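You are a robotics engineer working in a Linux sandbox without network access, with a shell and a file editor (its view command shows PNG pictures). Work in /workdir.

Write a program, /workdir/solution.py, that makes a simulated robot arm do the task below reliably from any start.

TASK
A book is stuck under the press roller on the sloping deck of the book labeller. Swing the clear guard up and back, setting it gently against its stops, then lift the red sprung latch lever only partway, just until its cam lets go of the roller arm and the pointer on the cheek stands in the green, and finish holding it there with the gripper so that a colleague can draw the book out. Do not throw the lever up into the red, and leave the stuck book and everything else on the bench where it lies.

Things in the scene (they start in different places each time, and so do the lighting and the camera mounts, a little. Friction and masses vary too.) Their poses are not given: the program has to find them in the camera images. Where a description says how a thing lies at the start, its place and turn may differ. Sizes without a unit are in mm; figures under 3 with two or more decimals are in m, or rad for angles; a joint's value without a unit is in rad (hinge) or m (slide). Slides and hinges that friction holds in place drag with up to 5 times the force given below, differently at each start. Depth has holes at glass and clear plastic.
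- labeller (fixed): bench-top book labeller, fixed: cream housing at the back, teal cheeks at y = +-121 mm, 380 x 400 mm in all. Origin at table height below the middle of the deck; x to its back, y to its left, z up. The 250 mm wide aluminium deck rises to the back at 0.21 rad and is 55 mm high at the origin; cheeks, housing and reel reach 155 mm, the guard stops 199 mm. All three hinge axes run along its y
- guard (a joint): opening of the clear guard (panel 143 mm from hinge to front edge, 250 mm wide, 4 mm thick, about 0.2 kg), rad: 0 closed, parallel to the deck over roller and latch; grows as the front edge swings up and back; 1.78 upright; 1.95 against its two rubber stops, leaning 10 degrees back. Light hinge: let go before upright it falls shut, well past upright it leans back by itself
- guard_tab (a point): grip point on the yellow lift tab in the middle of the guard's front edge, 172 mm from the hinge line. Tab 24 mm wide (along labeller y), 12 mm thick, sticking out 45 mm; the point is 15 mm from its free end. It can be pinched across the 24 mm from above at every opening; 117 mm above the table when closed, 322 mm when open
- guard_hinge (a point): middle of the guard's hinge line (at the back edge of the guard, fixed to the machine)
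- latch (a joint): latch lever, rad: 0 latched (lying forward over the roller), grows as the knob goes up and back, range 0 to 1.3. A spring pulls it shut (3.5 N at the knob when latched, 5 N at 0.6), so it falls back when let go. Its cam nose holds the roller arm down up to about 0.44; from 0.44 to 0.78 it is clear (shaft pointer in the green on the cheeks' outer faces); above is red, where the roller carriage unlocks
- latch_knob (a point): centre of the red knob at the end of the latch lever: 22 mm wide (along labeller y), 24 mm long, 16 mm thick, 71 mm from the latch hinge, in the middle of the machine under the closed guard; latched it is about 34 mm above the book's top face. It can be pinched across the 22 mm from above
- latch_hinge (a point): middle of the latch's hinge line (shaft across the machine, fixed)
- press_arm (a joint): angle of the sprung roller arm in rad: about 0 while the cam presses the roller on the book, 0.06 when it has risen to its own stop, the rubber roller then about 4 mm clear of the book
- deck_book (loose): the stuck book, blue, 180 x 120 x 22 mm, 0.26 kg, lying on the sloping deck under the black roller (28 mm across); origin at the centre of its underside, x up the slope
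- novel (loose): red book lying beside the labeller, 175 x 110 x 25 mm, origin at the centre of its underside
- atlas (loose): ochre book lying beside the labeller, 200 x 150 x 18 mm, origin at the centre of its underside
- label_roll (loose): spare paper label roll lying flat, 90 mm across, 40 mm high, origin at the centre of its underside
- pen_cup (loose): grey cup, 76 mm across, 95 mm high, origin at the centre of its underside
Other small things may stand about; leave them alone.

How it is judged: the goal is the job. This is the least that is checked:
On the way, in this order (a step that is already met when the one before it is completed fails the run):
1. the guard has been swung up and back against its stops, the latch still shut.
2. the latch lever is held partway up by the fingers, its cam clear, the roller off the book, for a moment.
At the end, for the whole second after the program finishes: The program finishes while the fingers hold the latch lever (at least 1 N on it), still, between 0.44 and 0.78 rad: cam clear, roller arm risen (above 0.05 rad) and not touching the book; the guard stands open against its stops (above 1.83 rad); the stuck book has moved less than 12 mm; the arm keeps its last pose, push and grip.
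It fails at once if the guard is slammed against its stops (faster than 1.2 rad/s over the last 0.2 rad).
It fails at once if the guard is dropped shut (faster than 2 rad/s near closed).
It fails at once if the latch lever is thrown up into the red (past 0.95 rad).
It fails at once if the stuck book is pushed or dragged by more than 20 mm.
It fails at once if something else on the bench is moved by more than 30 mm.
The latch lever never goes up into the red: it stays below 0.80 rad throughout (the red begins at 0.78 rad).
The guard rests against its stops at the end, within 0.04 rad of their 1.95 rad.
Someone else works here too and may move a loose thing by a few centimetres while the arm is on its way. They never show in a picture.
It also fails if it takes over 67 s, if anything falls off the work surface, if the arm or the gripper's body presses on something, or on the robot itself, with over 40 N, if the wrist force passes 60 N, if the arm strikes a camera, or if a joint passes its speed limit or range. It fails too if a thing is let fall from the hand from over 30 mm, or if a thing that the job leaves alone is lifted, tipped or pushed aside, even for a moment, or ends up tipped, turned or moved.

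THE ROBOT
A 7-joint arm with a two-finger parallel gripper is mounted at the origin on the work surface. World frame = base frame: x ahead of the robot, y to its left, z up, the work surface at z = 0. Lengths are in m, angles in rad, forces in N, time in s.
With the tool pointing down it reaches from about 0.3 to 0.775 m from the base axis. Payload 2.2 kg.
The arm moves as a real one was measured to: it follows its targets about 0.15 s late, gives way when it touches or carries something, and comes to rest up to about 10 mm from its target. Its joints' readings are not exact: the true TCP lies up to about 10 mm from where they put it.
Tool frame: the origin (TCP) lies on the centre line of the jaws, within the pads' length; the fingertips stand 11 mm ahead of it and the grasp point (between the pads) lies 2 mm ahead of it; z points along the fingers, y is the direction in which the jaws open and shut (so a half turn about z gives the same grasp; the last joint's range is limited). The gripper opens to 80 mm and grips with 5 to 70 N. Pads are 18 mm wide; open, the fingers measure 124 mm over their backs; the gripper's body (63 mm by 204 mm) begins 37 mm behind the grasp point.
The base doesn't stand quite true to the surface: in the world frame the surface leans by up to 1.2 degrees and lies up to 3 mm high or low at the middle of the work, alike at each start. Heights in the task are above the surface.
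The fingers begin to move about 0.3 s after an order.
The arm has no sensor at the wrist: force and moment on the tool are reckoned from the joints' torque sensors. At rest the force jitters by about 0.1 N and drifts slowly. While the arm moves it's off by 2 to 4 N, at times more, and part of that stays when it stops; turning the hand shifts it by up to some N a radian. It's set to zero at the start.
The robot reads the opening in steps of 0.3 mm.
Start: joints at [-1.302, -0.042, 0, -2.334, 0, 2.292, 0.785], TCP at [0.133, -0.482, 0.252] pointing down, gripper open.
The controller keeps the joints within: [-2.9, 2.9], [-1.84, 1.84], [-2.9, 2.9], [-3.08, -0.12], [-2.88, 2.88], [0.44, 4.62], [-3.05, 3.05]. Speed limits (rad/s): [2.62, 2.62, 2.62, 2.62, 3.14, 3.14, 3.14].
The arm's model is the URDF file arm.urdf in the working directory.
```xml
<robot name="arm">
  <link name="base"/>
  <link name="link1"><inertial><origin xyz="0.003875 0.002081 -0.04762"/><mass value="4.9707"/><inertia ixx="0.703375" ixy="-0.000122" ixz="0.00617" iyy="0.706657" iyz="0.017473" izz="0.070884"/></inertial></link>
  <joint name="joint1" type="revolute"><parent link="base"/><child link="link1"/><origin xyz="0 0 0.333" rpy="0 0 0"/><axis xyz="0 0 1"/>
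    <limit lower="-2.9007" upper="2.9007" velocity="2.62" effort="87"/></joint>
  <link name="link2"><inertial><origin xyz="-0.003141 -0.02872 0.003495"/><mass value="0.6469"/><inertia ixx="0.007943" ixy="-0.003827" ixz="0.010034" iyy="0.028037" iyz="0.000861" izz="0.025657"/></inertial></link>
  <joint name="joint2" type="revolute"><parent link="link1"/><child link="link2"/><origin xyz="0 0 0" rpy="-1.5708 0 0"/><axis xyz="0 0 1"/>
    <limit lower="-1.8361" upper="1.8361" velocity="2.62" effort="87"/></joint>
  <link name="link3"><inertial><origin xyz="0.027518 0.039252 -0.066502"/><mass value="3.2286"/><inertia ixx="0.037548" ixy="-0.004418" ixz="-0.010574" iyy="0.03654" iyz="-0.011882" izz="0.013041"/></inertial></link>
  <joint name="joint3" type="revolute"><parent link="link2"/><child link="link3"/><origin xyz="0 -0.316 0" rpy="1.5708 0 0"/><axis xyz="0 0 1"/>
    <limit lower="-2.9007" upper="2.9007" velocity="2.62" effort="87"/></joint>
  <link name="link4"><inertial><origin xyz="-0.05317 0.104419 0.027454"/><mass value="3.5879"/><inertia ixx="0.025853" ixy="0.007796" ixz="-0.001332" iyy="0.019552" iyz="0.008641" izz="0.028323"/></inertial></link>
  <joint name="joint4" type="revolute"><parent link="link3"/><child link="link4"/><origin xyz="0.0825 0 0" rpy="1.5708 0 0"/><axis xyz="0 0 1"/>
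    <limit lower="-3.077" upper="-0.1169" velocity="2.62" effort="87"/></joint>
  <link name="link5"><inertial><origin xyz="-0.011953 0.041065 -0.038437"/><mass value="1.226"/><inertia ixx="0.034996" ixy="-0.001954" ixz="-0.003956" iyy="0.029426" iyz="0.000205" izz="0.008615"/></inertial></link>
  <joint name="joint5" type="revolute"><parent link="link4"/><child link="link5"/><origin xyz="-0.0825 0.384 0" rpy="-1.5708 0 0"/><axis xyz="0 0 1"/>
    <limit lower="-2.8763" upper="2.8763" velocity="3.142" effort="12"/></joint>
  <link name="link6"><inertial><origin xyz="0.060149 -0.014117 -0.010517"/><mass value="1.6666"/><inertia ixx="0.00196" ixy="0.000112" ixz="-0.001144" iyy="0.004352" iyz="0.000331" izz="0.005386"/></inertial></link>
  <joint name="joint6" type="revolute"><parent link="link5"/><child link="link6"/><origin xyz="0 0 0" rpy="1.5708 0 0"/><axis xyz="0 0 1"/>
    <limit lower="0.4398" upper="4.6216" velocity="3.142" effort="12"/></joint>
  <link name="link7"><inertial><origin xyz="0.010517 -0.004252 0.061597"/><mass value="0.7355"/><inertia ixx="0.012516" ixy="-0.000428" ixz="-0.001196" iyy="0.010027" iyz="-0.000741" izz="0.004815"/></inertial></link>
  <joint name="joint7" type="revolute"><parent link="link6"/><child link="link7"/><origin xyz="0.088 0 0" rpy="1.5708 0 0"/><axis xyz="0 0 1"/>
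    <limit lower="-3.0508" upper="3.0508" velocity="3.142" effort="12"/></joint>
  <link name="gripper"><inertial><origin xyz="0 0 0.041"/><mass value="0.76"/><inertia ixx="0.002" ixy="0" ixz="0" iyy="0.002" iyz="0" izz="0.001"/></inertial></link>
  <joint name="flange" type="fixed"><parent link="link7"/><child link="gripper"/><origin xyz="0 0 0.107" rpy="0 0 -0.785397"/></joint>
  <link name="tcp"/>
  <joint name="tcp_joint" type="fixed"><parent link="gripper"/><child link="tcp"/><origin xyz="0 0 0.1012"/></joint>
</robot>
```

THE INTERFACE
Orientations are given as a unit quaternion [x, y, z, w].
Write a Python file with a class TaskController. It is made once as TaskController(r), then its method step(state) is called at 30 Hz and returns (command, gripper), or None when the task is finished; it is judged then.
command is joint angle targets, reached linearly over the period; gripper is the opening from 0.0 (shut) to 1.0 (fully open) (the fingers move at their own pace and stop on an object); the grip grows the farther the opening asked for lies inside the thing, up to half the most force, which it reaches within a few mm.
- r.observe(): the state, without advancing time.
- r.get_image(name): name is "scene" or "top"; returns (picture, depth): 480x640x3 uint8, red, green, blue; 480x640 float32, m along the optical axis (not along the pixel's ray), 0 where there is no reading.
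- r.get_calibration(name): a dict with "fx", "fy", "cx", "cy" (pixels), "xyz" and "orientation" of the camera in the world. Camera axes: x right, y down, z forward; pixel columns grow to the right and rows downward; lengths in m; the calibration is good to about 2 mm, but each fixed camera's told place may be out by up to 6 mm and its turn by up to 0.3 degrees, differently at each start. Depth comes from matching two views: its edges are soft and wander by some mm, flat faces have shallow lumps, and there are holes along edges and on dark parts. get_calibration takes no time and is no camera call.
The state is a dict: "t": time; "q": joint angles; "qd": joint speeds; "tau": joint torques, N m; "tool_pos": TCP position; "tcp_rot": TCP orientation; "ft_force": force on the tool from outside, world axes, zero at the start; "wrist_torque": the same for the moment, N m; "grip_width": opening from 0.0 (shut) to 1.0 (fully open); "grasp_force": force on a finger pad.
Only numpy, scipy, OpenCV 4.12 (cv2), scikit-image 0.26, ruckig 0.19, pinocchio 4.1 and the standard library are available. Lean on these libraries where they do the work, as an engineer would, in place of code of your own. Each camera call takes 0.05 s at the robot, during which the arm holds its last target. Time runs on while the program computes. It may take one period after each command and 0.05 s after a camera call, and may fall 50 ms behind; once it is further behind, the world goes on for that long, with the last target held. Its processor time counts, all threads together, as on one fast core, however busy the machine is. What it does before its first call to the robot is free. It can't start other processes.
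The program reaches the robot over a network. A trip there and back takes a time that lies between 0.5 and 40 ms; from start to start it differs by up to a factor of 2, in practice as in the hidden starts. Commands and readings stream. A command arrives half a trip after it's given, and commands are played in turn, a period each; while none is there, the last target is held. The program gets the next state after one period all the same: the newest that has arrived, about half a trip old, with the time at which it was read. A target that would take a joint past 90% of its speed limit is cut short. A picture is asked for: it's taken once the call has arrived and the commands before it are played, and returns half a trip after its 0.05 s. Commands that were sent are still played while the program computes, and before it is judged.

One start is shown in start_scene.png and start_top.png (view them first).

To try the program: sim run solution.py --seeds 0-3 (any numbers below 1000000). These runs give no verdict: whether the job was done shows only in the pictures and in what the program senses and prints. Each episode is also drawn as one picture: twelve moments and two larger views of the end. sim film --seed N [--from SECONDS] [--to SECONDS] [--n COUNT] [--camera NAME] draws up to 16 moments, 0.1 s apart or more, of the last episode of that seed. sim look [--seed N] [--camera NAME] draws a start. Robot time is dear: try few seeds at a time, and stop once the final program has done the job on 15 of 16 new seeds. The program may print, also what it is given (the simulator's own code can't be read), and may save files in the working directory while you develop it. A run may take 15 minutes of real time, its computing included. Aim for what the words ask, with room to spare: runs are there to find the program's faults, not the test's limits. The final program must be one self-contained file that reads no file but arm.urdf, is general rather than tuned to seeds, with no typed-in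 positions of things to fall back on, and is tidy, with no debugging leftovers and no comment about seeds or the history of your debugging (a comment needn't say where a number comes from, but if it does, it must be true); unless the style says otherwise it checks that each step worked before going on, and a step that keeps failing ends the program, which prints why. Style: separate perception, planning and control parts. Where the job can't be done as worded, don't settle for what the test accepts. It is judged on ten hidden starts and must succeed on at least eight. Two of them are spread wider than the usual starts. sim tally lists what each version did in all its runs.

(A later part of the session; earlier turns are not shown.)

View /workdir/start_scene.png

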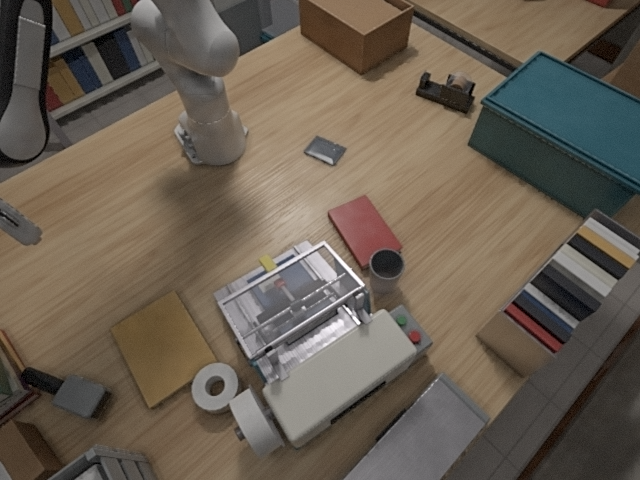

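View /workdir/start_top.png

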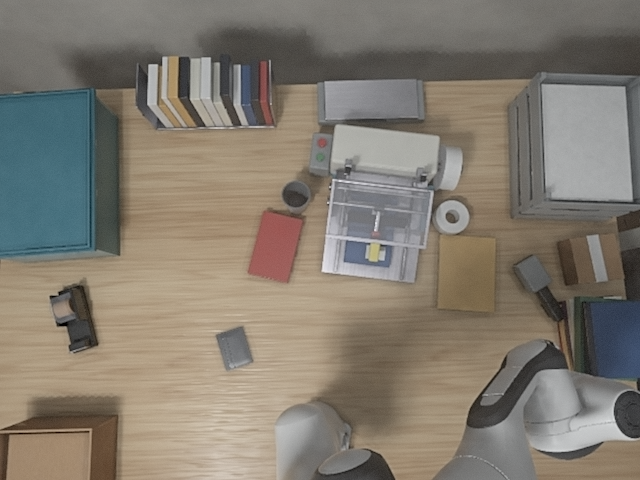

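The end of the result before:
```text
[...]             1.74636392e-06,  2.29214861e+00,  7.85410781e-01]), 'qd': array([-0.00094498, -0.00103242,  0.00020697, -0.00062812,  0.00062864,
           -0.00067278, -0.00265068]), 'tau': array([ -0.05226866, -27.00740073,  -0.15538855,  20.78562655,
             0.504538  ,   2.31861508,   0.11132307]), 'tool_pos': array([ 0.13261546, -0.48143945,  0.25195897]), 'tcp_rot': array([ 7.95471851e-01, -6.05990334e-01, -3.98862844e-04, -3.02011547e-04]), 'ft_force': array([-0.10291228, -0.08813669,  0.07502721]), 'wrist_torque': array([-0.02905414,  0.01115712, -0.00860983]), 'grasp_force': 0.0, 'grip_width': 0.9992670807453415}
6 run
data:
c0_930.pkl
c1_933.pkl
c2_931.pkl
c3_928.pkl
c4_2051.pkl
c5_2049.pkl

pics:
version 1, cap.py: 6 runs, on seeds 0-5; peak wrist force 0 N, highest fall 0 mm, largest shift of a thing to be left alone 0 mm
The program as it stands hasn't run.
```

```bash
cd /workdir; cat > view.py <<'E'
import pickle,glob,cv2,numpy as np
from scipy.spatial.transform import Rotation as R
fs=sorted(glob.glob('data/c*.pkl'))
def cloud(dep,c):
    v,u=np.mgrid[:480,:640]
    P=np.stack([(u-c['cx'])/c['fx']*dep,(v-c['cy'])/c['fy']*dep,dep],-1)
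    return P@R.from_quat(c['orientation']).as_matrix().T+c['xyz']
def proj(p,c):
    q=(np.asarray(p)-c['xyz'])@R.from_quat(c['orientation']).as_matrix()
    return np.stack([q[...,0]/q[...,2]*c['fx']+c['cx'],q[...,1]/q[...,2]*c['fy']+c['cy']],-1)
if __name__=='__main__':
  for n,h in(('top',90),('scene',130)):
    rows=[]
    for f in fs:
        d=pickle.load(open(f,'rb')); c=d[n+'_cal']
        im=np.mean([a for a,b in d[n]],0).astype(np.uint8); dep=d[n][0][1]
        u,v=proj([.56,-.1,.1],c).astype(int)
        z=cloud(dep,c)[...,2]
        zc=cv2.applyColorMap(np.clip(z/.2*255,0,255).astype(np.uint8),cv2.COLORMAP_JET); zc[dep==0]=0
        rows.append([cv2.resize(cv2.getRectSubPix(x,(2*h,2*h),(float(u),float(v))),(600,600),interpolation=cv2.INTER_CUBIC) for x in(im[...,::-1].copy(),zc)])
    for k in(0,1):
        cv2.imwrite(f'v_{n}{k}.png',np.hstack([np.vstack(r) for r in rows[3*k:3*k+3]]))
E
python view.py
```

View /workdir/v_top0.png

View /workdir/v_scene0.png

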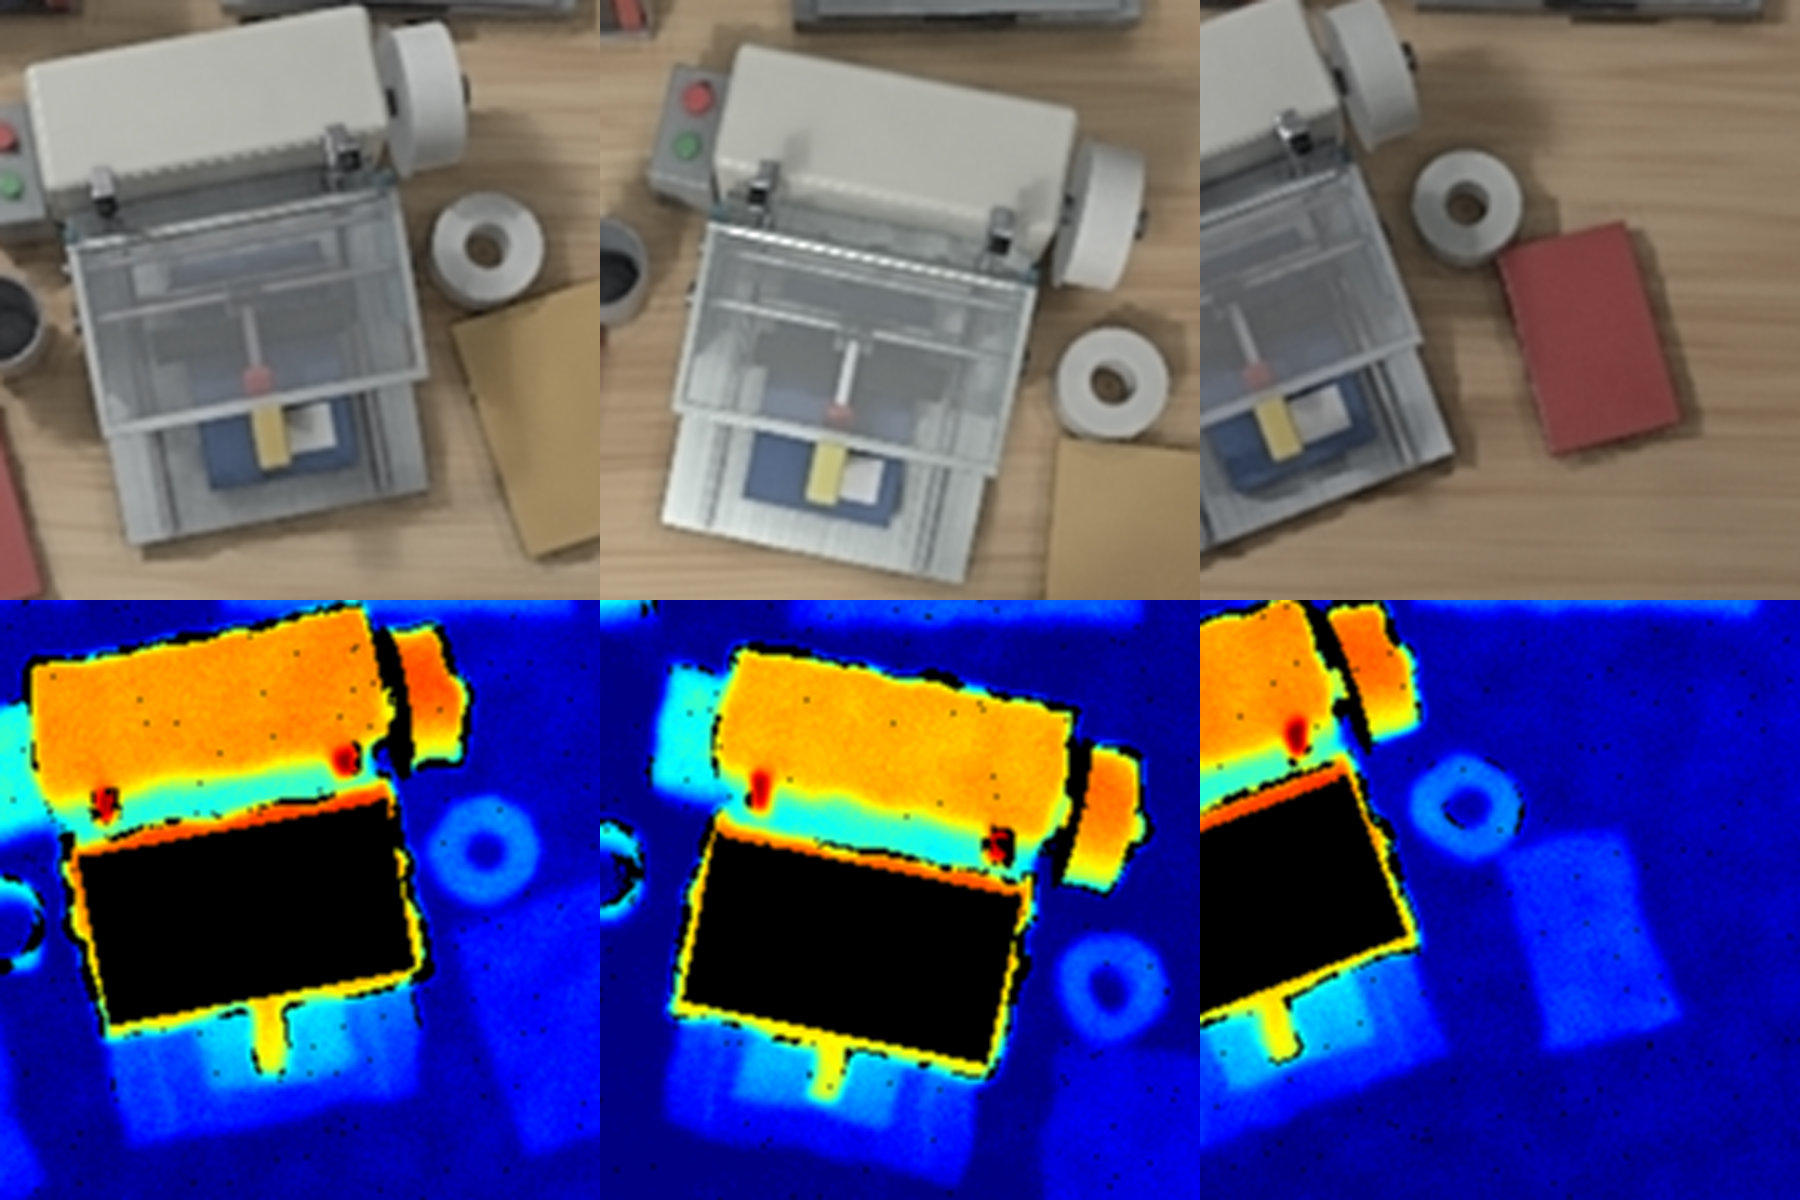

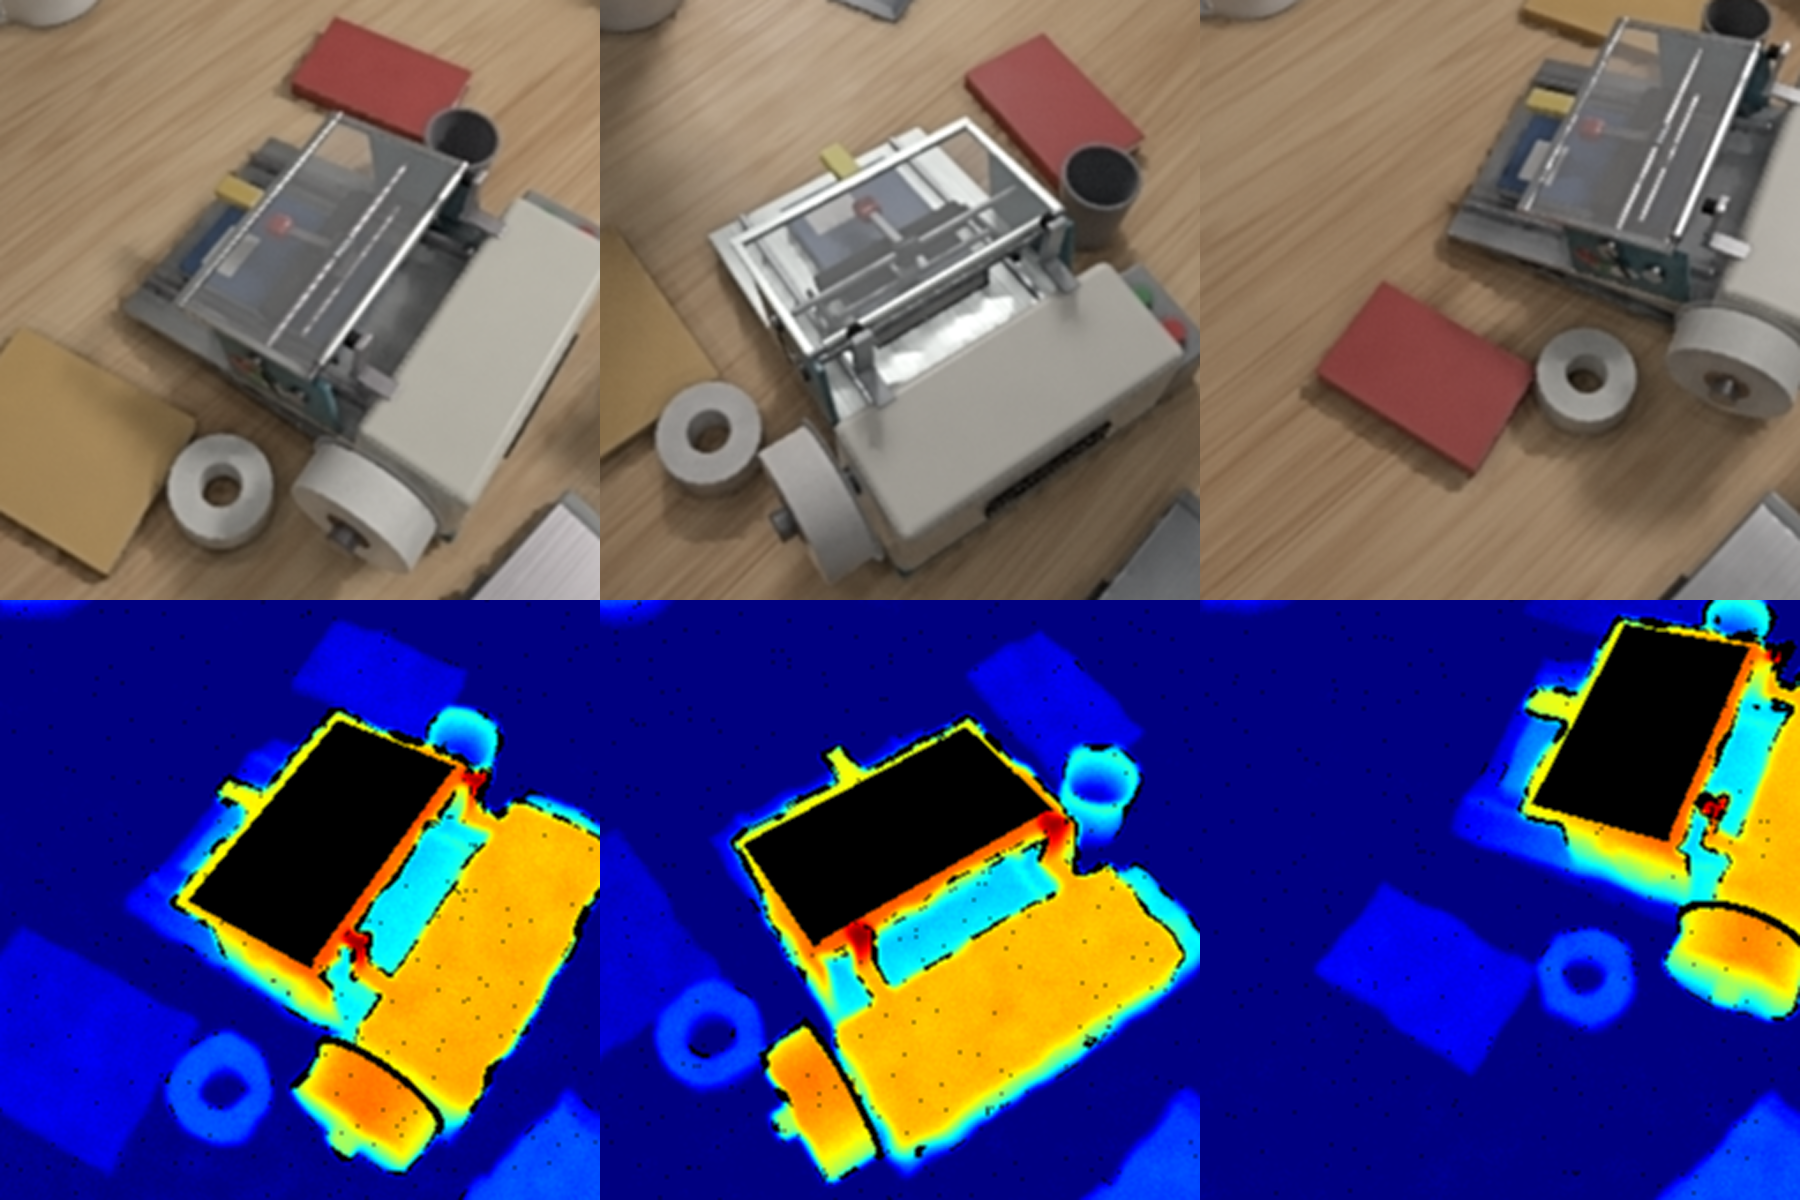

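```bash
cd /workdir; cat > p1.py <<'E'
from view import *
from scipy.optimize import least_squares
from scipy import ndimage as ni
def plane(P,dep):
    m=(dep>0)&(abs(P[...,2])<.03)&(P[...,0]>.2)&(P[...,0]<.8)&(abs(P[...,1])<.5)
    Q=P[m][::5];A=np.c_[Q[:,:2],np.ones(len(Q))];k=np.ones(len(Q),bool)
    for t in(.01,.006,.004,.003,.003):
        co=np.linalg.lstsq(A[k],Q[k,2],rcond=None)[0];k=abs(A@co-Q[:,2])<t
    return co
res={}
for f in fs:
    d=pickle.load(open(f,'rb'))
    for n in('top','scene'):
        c=d[n+'_cal'];D=np.array([b for a,b in d[n]]);cnt=(D>0).sum(0);dep=D.sum(0)/np.maximum(cnt,1)
        P=cloud(dep,c);co=plane(P,dep)
        hole=cv2.morphologyEx((cnt==0).astype(np.uint8),cv2.MORPH_OPEN,np.ones((5,5),np.uint8))
        N,L,S,C=cv2.connectedComponentsWithStats(hole);i=1+S[1:,4].argmax()
        m=L==i
        from skimage.measure import find_contours
        ct=max(find_contours(m.astype(float),.5),key=len)
        Rc=R.from_quat(c['orientation']).as_matrix()
        rays=np.c_[(ct[:,1]-c['cx'])/c['fx'],(ct[:,0]-c['cy'])/c['fy'],np.ones(len(ct))]@Rc.T
        nz=np.array([-co[0],-co[1],1]);nz/=np.linalg.norm(nz)
        def frame(p):
            x=np.array([np.cos(p[2]),np.sin(p[2]),0]);x-=nz*(x@nz);x/=np.linalg.norm(x)
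            return np.array([p[0],p[1],co@[p[0],p[1],1]]),np.c_[x,np.cross(nz,x),nz]
        def r(p):
            o,M=frame(p);G=M@R.from_euler('y',-.21).as_matrix();o=o+nz*.140
            e=(c['xyz']-o)@G;dd=rays@G;q=e+dd*(-e[2]/dd[:,2:])
            return np.maximum(abs(q[:,0])-p[3],abs(q[:,1])-p[4])
        mid=c['xyz']+rays.mean(0)*(.14-c['xyz'][2])/rays.mean(0)[2]
        s=least_squares(r,[mid[0],mid[1],0,.065,.12],loss='soft_l1',f_scale=.001)
        print(f,n,co.round(4),s.x.round(4),np.std(s.fun).round(4),sorted(S[1:,4])[-2:])
        res[f,n]=frame(s.x)
pickle.dump(res,open('res.pkl','wb'))
import itertools
# side and plan views in machine frame
for n in('top','scene'):
    Q=[];Cs=[]
    for f in fs:
        d=pickle.load(open(f,'rb'));o,M=res[f,n];c=d[n+'_cal']
        for im,dep in d[n]:
            Q.append(((cloud(dep,c)-o)@M)[dep>0]);Cs.append(im[dep>0])
    Q=np.vstack(Q);Cs=np.vstack(Cs)
    out=[]
    img=np.zeros((500,1000,3),np.uint8);m=abs(Q[:,1])<.01
    img2=np.zeros((1000,1000,3),np.uint8)
    for x in range(0,1000,20): img[:,x]=60 if x%100 else 120
    for x in range(0,500,20): img[x]=60 if x%100 else 120
    u=(Q[m,0]*2000+500).astype(int);v=(400-Q[m,2]*2000).astype(int);k=(u>=0)&(u<1000)&(v>=0)&(v<500);img[v[k],u[k]]=Cs[m][k][:,::-1]
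    cv2.imwrite(f'side_{n}.png',img)
cv2.imwrite('side.png',np.vstack([cv2.imread(f'side_{n}.png') for n in('top','scene')]))
E
python p1.py
```

View /workdir/side.png

```text
data/c0_930.pkl top [ 0.0067 -0.013   0.0012] [ 0.5402 -0.0582  0.207   0.0636  0.1167] 0.0007 [np.int32(487), np.int32(4813)]
data/c0_930.pkl scene [ 0.0083 -0.0112 -0.0064] [ 0.5405 -0.0538  0.2101  0.0636  0.1169] 0.0007 [np.int32(1650), np.int32(5832)]
data/c1_933.pkl top [ 0.0056 -0.0045 -0.0031] [ 0.5146 -0.0588 -0.2244  0.0635  0.1167] 0.0007 [np.int32(510), np.int32(4783)]
data/c1_933.pkl scene [ 0.0083 -0.0066 -0.0082] [ 0.5207 -0.0671 -0.2254  0.0636  0.1173] 0.0007 [np.int32(2187), np.int32(5798)]
data/c2_931.pkl top [ 0.0103 -0.009   0.0001] [0.5382 0.1043 0.3888 0.0635 0.1168] 0.0007 [np.int32(525), np.int32(4844)]
data/c2_931.pkl scene [ 0.0072 -0.0042 -0.0067] [0.5305 0.1095 0.3901 0.0638 0.117 ] 0.0007 [np.int32(1369), np.int32(5054)]
data/c3_928.pkl top [ 0.0066 -0.0083 -0.0082] [ 0.5394 -0.0241  0.4407  0.064   0.1176] 0.0007 [np.int32(539), np.int32(4980)]
data/c3_928.pkl scene [ 0.0026 -0.0054  0.0041] [ 0.5307 -0.0252  0.4425  0.0637  0.1171] 0.0006 [np.int32(1609), np.int32(5960)]
data/c4_2051.pkl top [ 0.007  -0.009  -0.0011] [0.5201 0.1454 0.3763 0.0633 0.1164] 0.0007 [np.int32(529), np.int32(4951)]
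data/c4_2051.pkl scene [ 0.0046 -0.0111 -0.0024] [0.5206 0.1448 0.3843 0.0637 0.1167] 0.0007 [np.int32(1787), np.int32(4667)]
data/c5_2049.pkl top [ 0.0047 -0.0099 -0.0076] [ 0.5899  0.0036 -0.2565  0.0637  0.1171] 0.0007 [np.int32(489), np.int32(4645)]
data/c5_2049.pkl scene [ 0.0047 -0.0086  0.0001] [ 0.59    0.0061 -0.2501  0.0637  0.1171] 0.0007 [np.int32(1988), np.int32(5948)]
```

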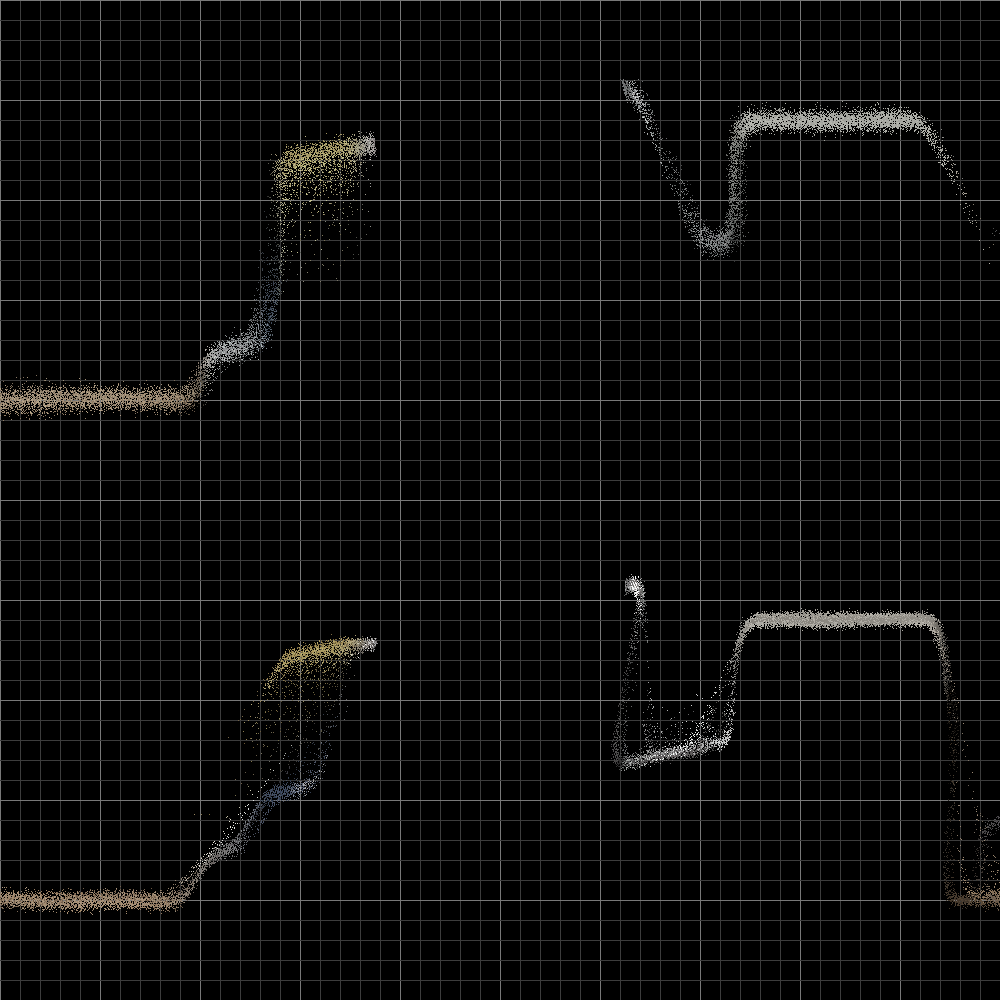

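```bash
cd /workdir; cat > p2.py <<'E'
from view import *
res=pickle.load(open('res.pkl','rb'))
ds={f:pickle.load(open(f,'rb')) for f in fs}
def ortho(n,fn,f):
    d=ds[f];o,M=res[f,n];im=np.mean([a for a,b in d[n]],0).astype(np.float32)
    uv=proj(fn@M.T+o,d[n+'_cal']).astype(np.float32)
    return cv2.remap(im,uv[...,0],uv[...,1],cv2.INTER_CUBIC)
X,Y=np.meshgrid(np.arange(-.15,.15,.0005),np.arange(-.15,.15,.0005))
rows=[]
for n in('top','scene'):
    r=[]
    for z in(.10,.115,.13):
        im=np.mean([ortho(n,np.stack([X,Y,X*0+z],-1),f) for f in fs],0)
        im=np.clip(im*1.3,0,255).astype(np.uint8)[...,::-1].copy()
        for x in range(0,600,20): im[:(20 if x%100 else 600):2,x]=(0,255,0)
        r.append(im)
    rows.append(np.hstack(r))
cv2.imwrite('o.png',np.vstack(rows))
# triangulate knob
A=[];b=[]
for f in fs:
  for n in('top','scene'):
    Xs,Ys=np.meshgrid(np.arange(-.07,-.01,.0005),np.arange(-.03,.03,.0005));G=np.stack([Xs,Ys,Xs*0+.105],-1)
    im=ortho(n,G,f);red=(im[...,0]-im[...,1])/im.sum(-1);w=red>red.max()*.55
    p=G[w].mean(0);o,M=res[f,n];e=(ds[f][n+'_cal']['xyz']-o)@M;u=(p-e)/np.linalg.norm(p-e);print(n,p.round(4),u.round(2))
    Pm=np.eye(3)-np.outer(u,u);A.append(Pm);b.append(Pm@e)
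print(np.linalg.lstsq(np.vstack(A),np.hstack(b),rcond=None)[0])
# cheek
Xs,Z=np.meshgrid(np.arange(-.1,.12,.00033),np.arange(.18,.0,-.00033))
r=[np.clip(ortho('scene',np.stack([Xs,Xs*0-.126,Z],-1),f)*2,0,255).astype(np.uint8)[...,::-1].copy() for f in (fs[2],fs[4],fs[3])]
for im in r:
    for x in range(0,666,30): im[::4,x]=(0,255,0)
    for x in range(0,545,30): im[x,::4]=(0,255,0)
cv2.imwrite('ch.png',np.hstack(r))
E
python p2.py
```

View /workdir/o.png

View /workdir/ch.png

```text
top [-0.0467 -0.0008  0.105 ] [ 0.14 -0.06 -0.99]
scene [-0.0485 -0.0014  0.105 ] [-0.3   0.41 -0.86]
top [-0.0439 -0.0011  0.105 ] [ 0.15  0.01 -0.99]
scene [-0.0481 -0.002   0.105 ] [-0.46  0.26 -0.85]
top [-0.0466 -0.0007  0.105 ] [ 0.17  0.01 -0.98]
scene [-0.0491 -0.0015  0.105 ] [-0.16  0.56 -0.81]
top [-0.0485 -0.0008  0.105 ] [ 0.14 -0.08 -0.99]
scene [-0.0497 -0.0008  0.105 ] [-0.18  0.46 -0.87]
top [-0.0469 -0.0007  0.105 ] [ 0.18  0.06 -0.98]
scene [-0.0496 -0.0011  0.105 ] [-0.13  0.6  -0.79]
top [-0.0512 -0.0008  0.105 ] [ 0.19  0.1  -0.98]
scene [-0.0488 -0.0025  0.105 ] [-0.4   0.31 -0.86]
[-0.04811776 -0.00135377  0.10573624]
```

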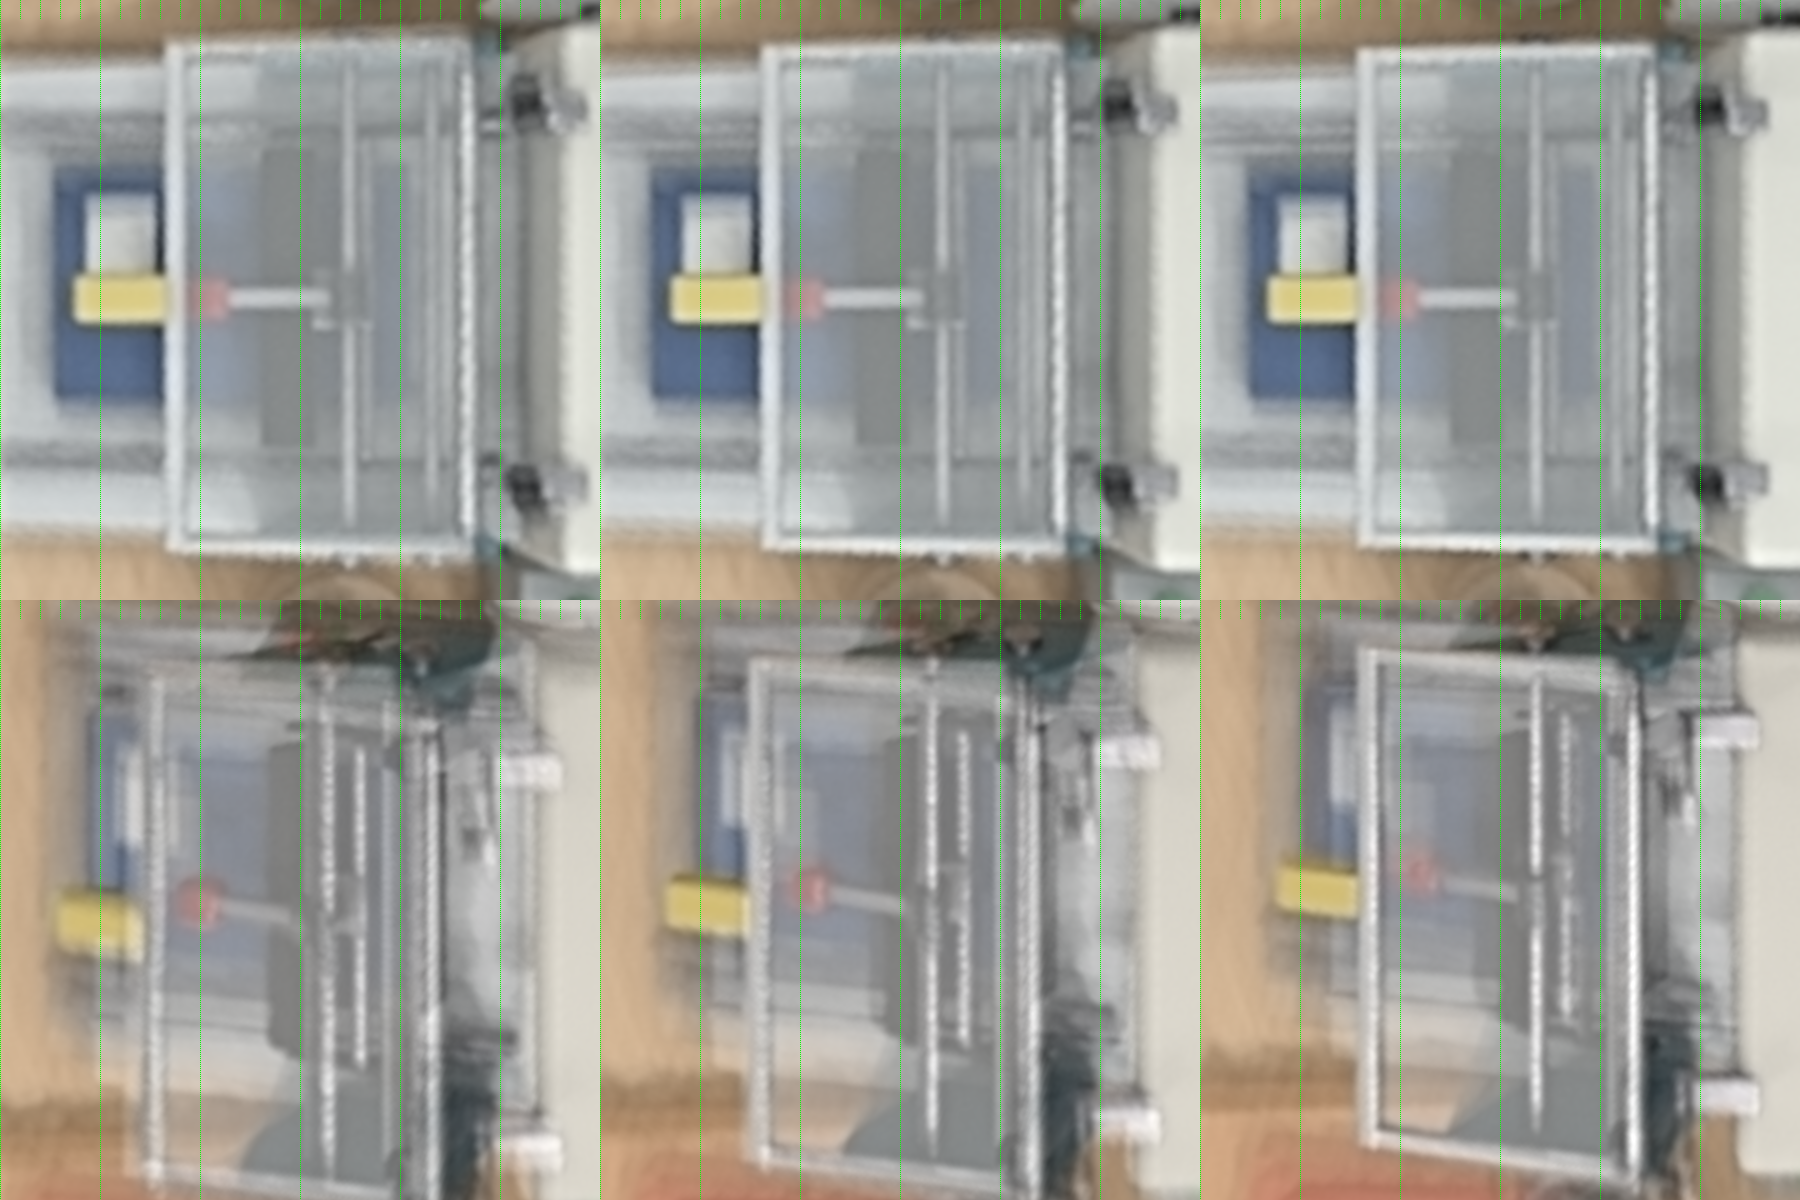

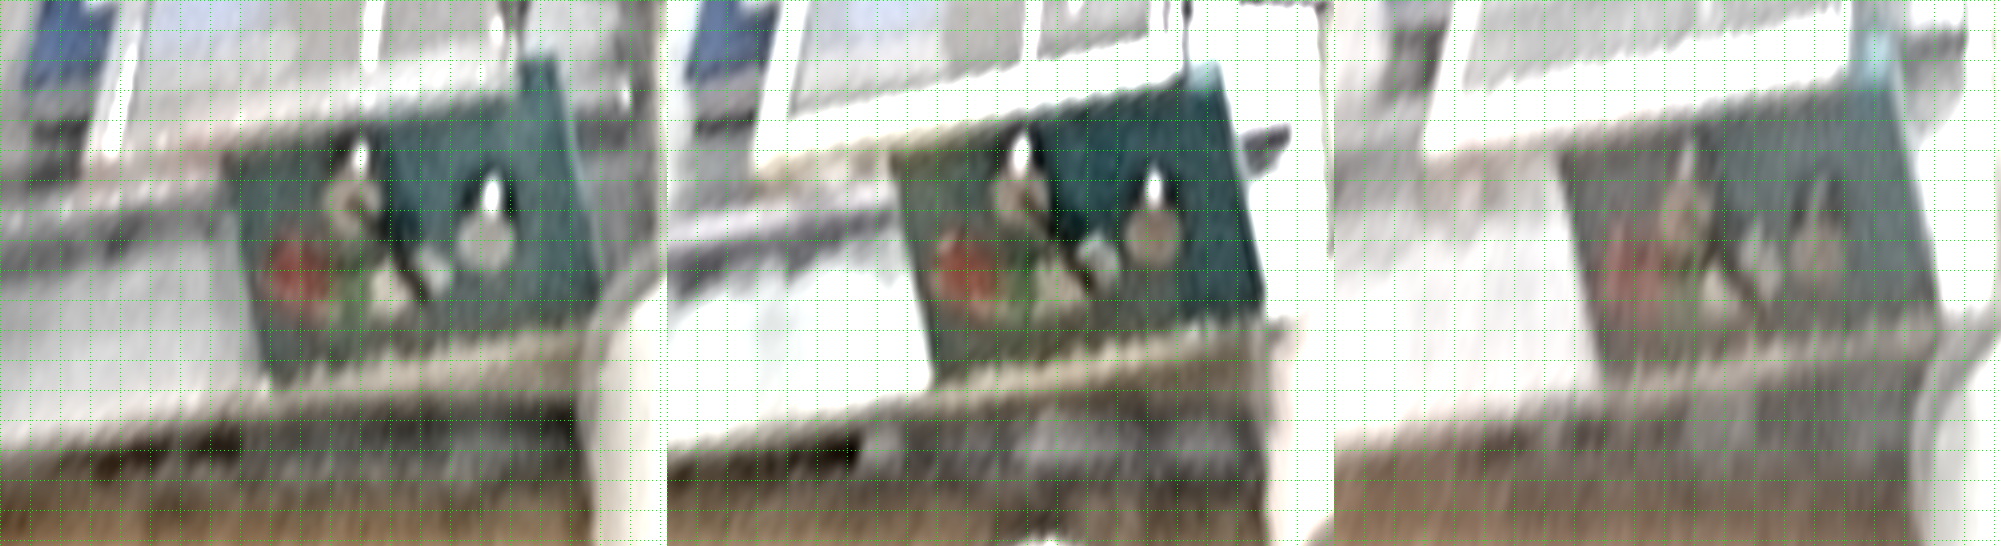

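```bash
cd /workdir; cat > exp1.py <<'E'
import numpy as np, pickle, os, cv2, pinocchio as pin
from scipy.spatial.transform import Rotation as R
from scipy.optimize import least_squares
from skimage.measure import find_contours
def locate(r,n):
    c=r.get_calibration(n);im,dep=r.get_image(n)
    Rc=R.from_quat(c['orientation']).as_matrix()
    v,u=np.mgrid[:480:4,:640:4];d=dep[::4,::4]
    P=np.stack([(u-c['cx'])/c['fx']*d,(v-c['cy'])/c['fy']*d,d],-1)@Rc.T+c['xyz']
    m=(d>0)&(abs(P[...,2])<.03)&(P[...,0]>.2)&(P[...,0]<.8)&(abs(P[...,1])<.5)
    Q=P[m];A=np.c_[Q[:,:2],np.ones(len(Q))];k=np.ones(len(Q),bool)
    for t in(.01,.006,.004,.003,.003):
        co=np.linalg.lstsq(A[k],Q[k,2],rcond=None)[0];k=abs(A@co-Q[:,2])<t
    hole=cv2.morphologyEx((dep==0).astype(np.uint8),cv2.MORPH_OPEN,np.ones((5,5),np.uint8))
    N,L,S,C=cv2.connectedComponentsWithStats(hole);i=1+S[1:,4].argmax()
    ct=max(find_contours((L==i).astype(float),.5),key=len)
    rays=np.c_[(ct[:,1]-c['cx'])/c['fx'],(ct[:,0]-c['cy'])/c['fy'],np.ones(len(ct))]@Rc.T
    nz=np.array([-co[0],-co[1],1]);nz/=np.linalg.norm(nz)
    def frame(p):
        x=np.array([np.cos(p[2]),np.sin(p[2]),0]);x-=nz*(x@nz);x/=np.linalg.norm(x)
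        return np.array([p[0],p[1],co@[p[0],p[1],1]]),np.c_[x,np.cross(nz,x),nz]
    def f(p):
        o,M=frame(p);G=M@R.from_euler('y',-.21).as_matrix();o=o+nz*.140
        e=(c['xyz']-o)@G;dd=rays@G;q=e+dd*(-e[2]/dd[:,2:])
        return np.maximum(abs(q[:,0])-.0636,abs(q[:,1])-.117)
    mid=c['xyz']+rays.mean(0)*(.14-c['xyz'][2])/rays.mean(0)[2]
    return frame(least_squares(f,[mid[0],mid[1],0],loss='soft_l1',f_scale=.001).x)
class TaskController:
    def __init__(s,r):
        s.m=pin.buildModelFromUrdf('arm.urdf');s.d=s.m.createData();s.f=s.m.getFrameId('tcp')
        s.r=r;a=locate(r,'top');b=locate(r,'scene');s.o=(a[0]+b[0])/2;s.M=R.from_matrix([a[1],b[1]]).mean().as_matrix()
        s.st=r.observe();s.q=s.st['q'].copy();s.g=s.run();s.grip=0.;s.log=[];s.p=None
    def ik(s,p,q):
        T=pin.SE3(s.M@np.diag([1,-1,-1.]),s.o+s.M@p);q=q.copy()
        for i in range(60):
            J=pin.computeFrameJacobian(s.m,s.d,q,s.f);pin.framesForwardKinematics(s.m,s.d,q)
            e=pin.log6(s.d.oMf[s.f].actInv(T)).vector
            if np.linalg.norm(e)<1e-6:break
            J[:,2]=0;dq=J.T@np.linalg.solve(J@J.T+1e-5*np.eye(6),e);q+=dq*min(1,.3/abs(dq).max())
        return q
    def loc(s): return (s.st['tool_pos']-s.o)@s.M
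    def F(s): return s.st['ft_force']@s.M
    def mv(s,p,T):
        p0=s.p;p=np.array(p);n=int(T*30)
        for i in range(1,n+1):
            u=i/n;s.p=p0+(p-p0)*(u**3*(10-15*u+6*u*u));s.q=s.ik(s.p,s.q);yield
    def wait(s,T):
        for i in range(int(T*30)):yield
    def probe(s,d,L,v=.012):
        d=np.array(d,float);f0=s.F()
        for i in range(int(L/v*30)):
            s.p=s.p+d*v/30;s.q=s.ik(s.p,s.q);yield
            if -(s.F()-f0)@d>9:break
        yield from s.wait(.6);print(s.st['t'],s.p,s.loc(),s.F()-f0)
    def run(s):
        s.p=np.array([-.05,0,.26]);q1=s.ik(s.p,np.array([0,0,0,-2.2,0,2.2,.78]));q0=s.q.copy()
        for i in range(1,91):
            u=i/90;s.q=q0+(q1-q0)*(u**3*(10-15*u+6*u*u));yield
        yield from s.wait(1)
        yield from s.mv([-.045,0,.17],1.5);yield from s.wait(1)
        yield from s.probe([0,0,-1],.06);z=s.loc()[2]-.1425
        yield from s.mv([-.045,0,.17],1);s.grip=1.
        yield from s.mv([-.11,0,.17],1.2)
        yield from s.mv([-.11,0,.122+z],1.2);yield from s.wait(1)
        yield from s.probe([1,0,0],.06);x=s.loc()[0]+.079
        yield from s.mv([-.098+x,0,.122+z],1);yield from s.wait(1)
        yield from s.probe([0,1,0],.06)
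        yield from s.mv([-.098+x,0,.122+z],1);yield from s.wait(1)
        yield from s.probe([0,-1,0],.06)
        yield from s.mv([-.098+x,0,.122+z],1);yield from s.wait(1)
        s.grip=.28;yield from s.wait(1.5);print(s.st)
        s.grip=.25;yield from s.wait(1);print(s.st['grasp_force'],s.st['grip_width'])
        s.grip=.2;yield from s.wait(1);print(s.st['grasp_force'],s.st['grip_width'])
        s.grip=.0;yield from s.wait(1);print(s.st['grasp_force'],s.st['grip_width'])
    def step(s,st):
        s.st=st
        try: next(s.g)
        except StopIteration:
            pickle.dump(s.log,open('data/log%d.pkl'%os.getpid(),'wb'));print(os.getpid());return None
        s.log.append(np.r_[st['t'],s.p,s.loc(),s.F(),s.q,st['q'],st['grip_width'],st['grasp_force']])
        return s.q,s.grip
E
sim run exp1.py --seeds 0-1; ls pics; python -c "import matplotlib"
```

```text
seed 0: ran (38.89 s)
  peaks (forces smoothed over 0.04 s; joint_speed as a share of its limit): {'wrist_N': 10.85, 'joint_speed': 0.29}
  printed:
    10.0667 [-0.045  0.     0.136] [-0.04753579  0.00253799  0.14639911] [-3.26885662  1.5229596  11.05159429]
    18.8333 [-0.0648      0.          0.12589911] [-0.0782028   0.00061569  0.12819002] [-10.0253752   -2.32274512   0.78051068]
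    24.2333 [-0.0972028   0.0336      0.12589911] [-0.09724251  0.0223858   0.12185102] [ -2.26232345 -10.3119216   -2.10147926]
    31.0667 [-0.0972028  -0.0508      0.12589911] [-0.09723172 -0.03517512  0.12749399] [ 1.48018557 10.42029807  2.09032497]
    {'t': 34.5667, 'q': array([-0.14852496,  0.12030645, -0.00701239, -2.54869192, -0.00825795,
            2.66362086,  0.19416114]), 'qd': array([-0.00201568, -0.00164863, -0.00100069, -0.00547755,  0.00305139,
            0.00264695,  0.00279787]), 'tau': array([  4.66133138, -31.38671437,   5.24274202,  19.76358662,
             0.74098135,   4.76418131,   0.74630696]), 'tool_pos': array([ 0.44942395, -0.07077365,  0.12379007]), 'tcp_rot': array([ 0.97555303,  0.21973557, -0.0033462 ,  0.00117028]), 'ft_force': array([-5.65143772, -9.90190786, -1.83299834]), 'wrist_torque': array([-1.92638052,  0.79905245,  0.9174242 ]), 'grasp_force': 34.963958859443665, 'grip_width': 0.2955031055900621}
    34.96403753757477 0.2955031055900621
    34.96406972408295 0.2955031055900621
    34.96410012245178 0.2955031055900621
    2724
seed 1: ran (39.27 s)
  peaks (forces smoothed over 0.04 s; joint_speed as a share of its limit): {'wrist_N': 11.01, 'joint_speed': 0.28}
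  printed:
    10.05 [-0.045  0.     0.136] [-4.86268780e-02 -5.10218113e-05  1.46875615e-01] [-2.97787615  0.27399374 11.2231317 ]
    19.3833 [-0.058       0.          0.12637562] [-0.07126065  0.00120518  0.12858491] [-9.89297702 -2.98523363  2.45350489]
    24.95 [-0.09026065  0.0356      0.12637562] [-0.09239126  0.02228797  0.12299913] [-0.08259897 -9.76953781 -0.17133645]
    31.45 [-0.09026065 -0.0468      0.12637562] [-0.08931589 -0.03556272  0.12218983] [-0.06114553  9.74427865 -1.45863045]
    {'t': 34.95, 'q': array([-0.10348038,  0.0755225 , -0.00846437, -2.62529319, -0.00845344,
            2.68220598,  0.90766174]), 'qd': array([-5.64735481e-04,  5.01043319e-04,  2.12628461e-04,  3.78792519e-05,
            9.05894382e-04,  1.80865555e-04,  1.58552687e-03]), 'tau': array([ -0.37685818, -27.21143245,  -0.12012409,  15.93168582,
             0.44904572,   3.15096068,   0.62507071]), 'tool_pos': array([ 0.4259542 , -0.04812433,  0.11997507]), 'tcp_rot': array([ 0.99354426, -0.11304235, -0.00929322,  0.00220618]), 'ft_force': array([-1.92981328, -0.13718764,  2.04205807]), 'wrist_torque': array([-1.07070764,  0.58379235,  0.76179081]), 'grasp_force': 34.968021512031555, 'grip_width': 0.2955031055900621}
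    34.967939257621765 0.2955031055900621
    34.96785521507263 0.2955031055900621
    34.9679696559906 0.2955031055900621
    2725
seed 0 drawn, picture: /workdir/pics/film_8_0.png
seed 1 drawn, picture: /workdir/pics/film_8_1.png
2 run
film_8_0.png
film_8_1.png
Traceback (most recent call last):
  File "<string>", line 1, in <module>
    import matplotlib
ModuleNotFoundError: No module named 'matplotlib'
```

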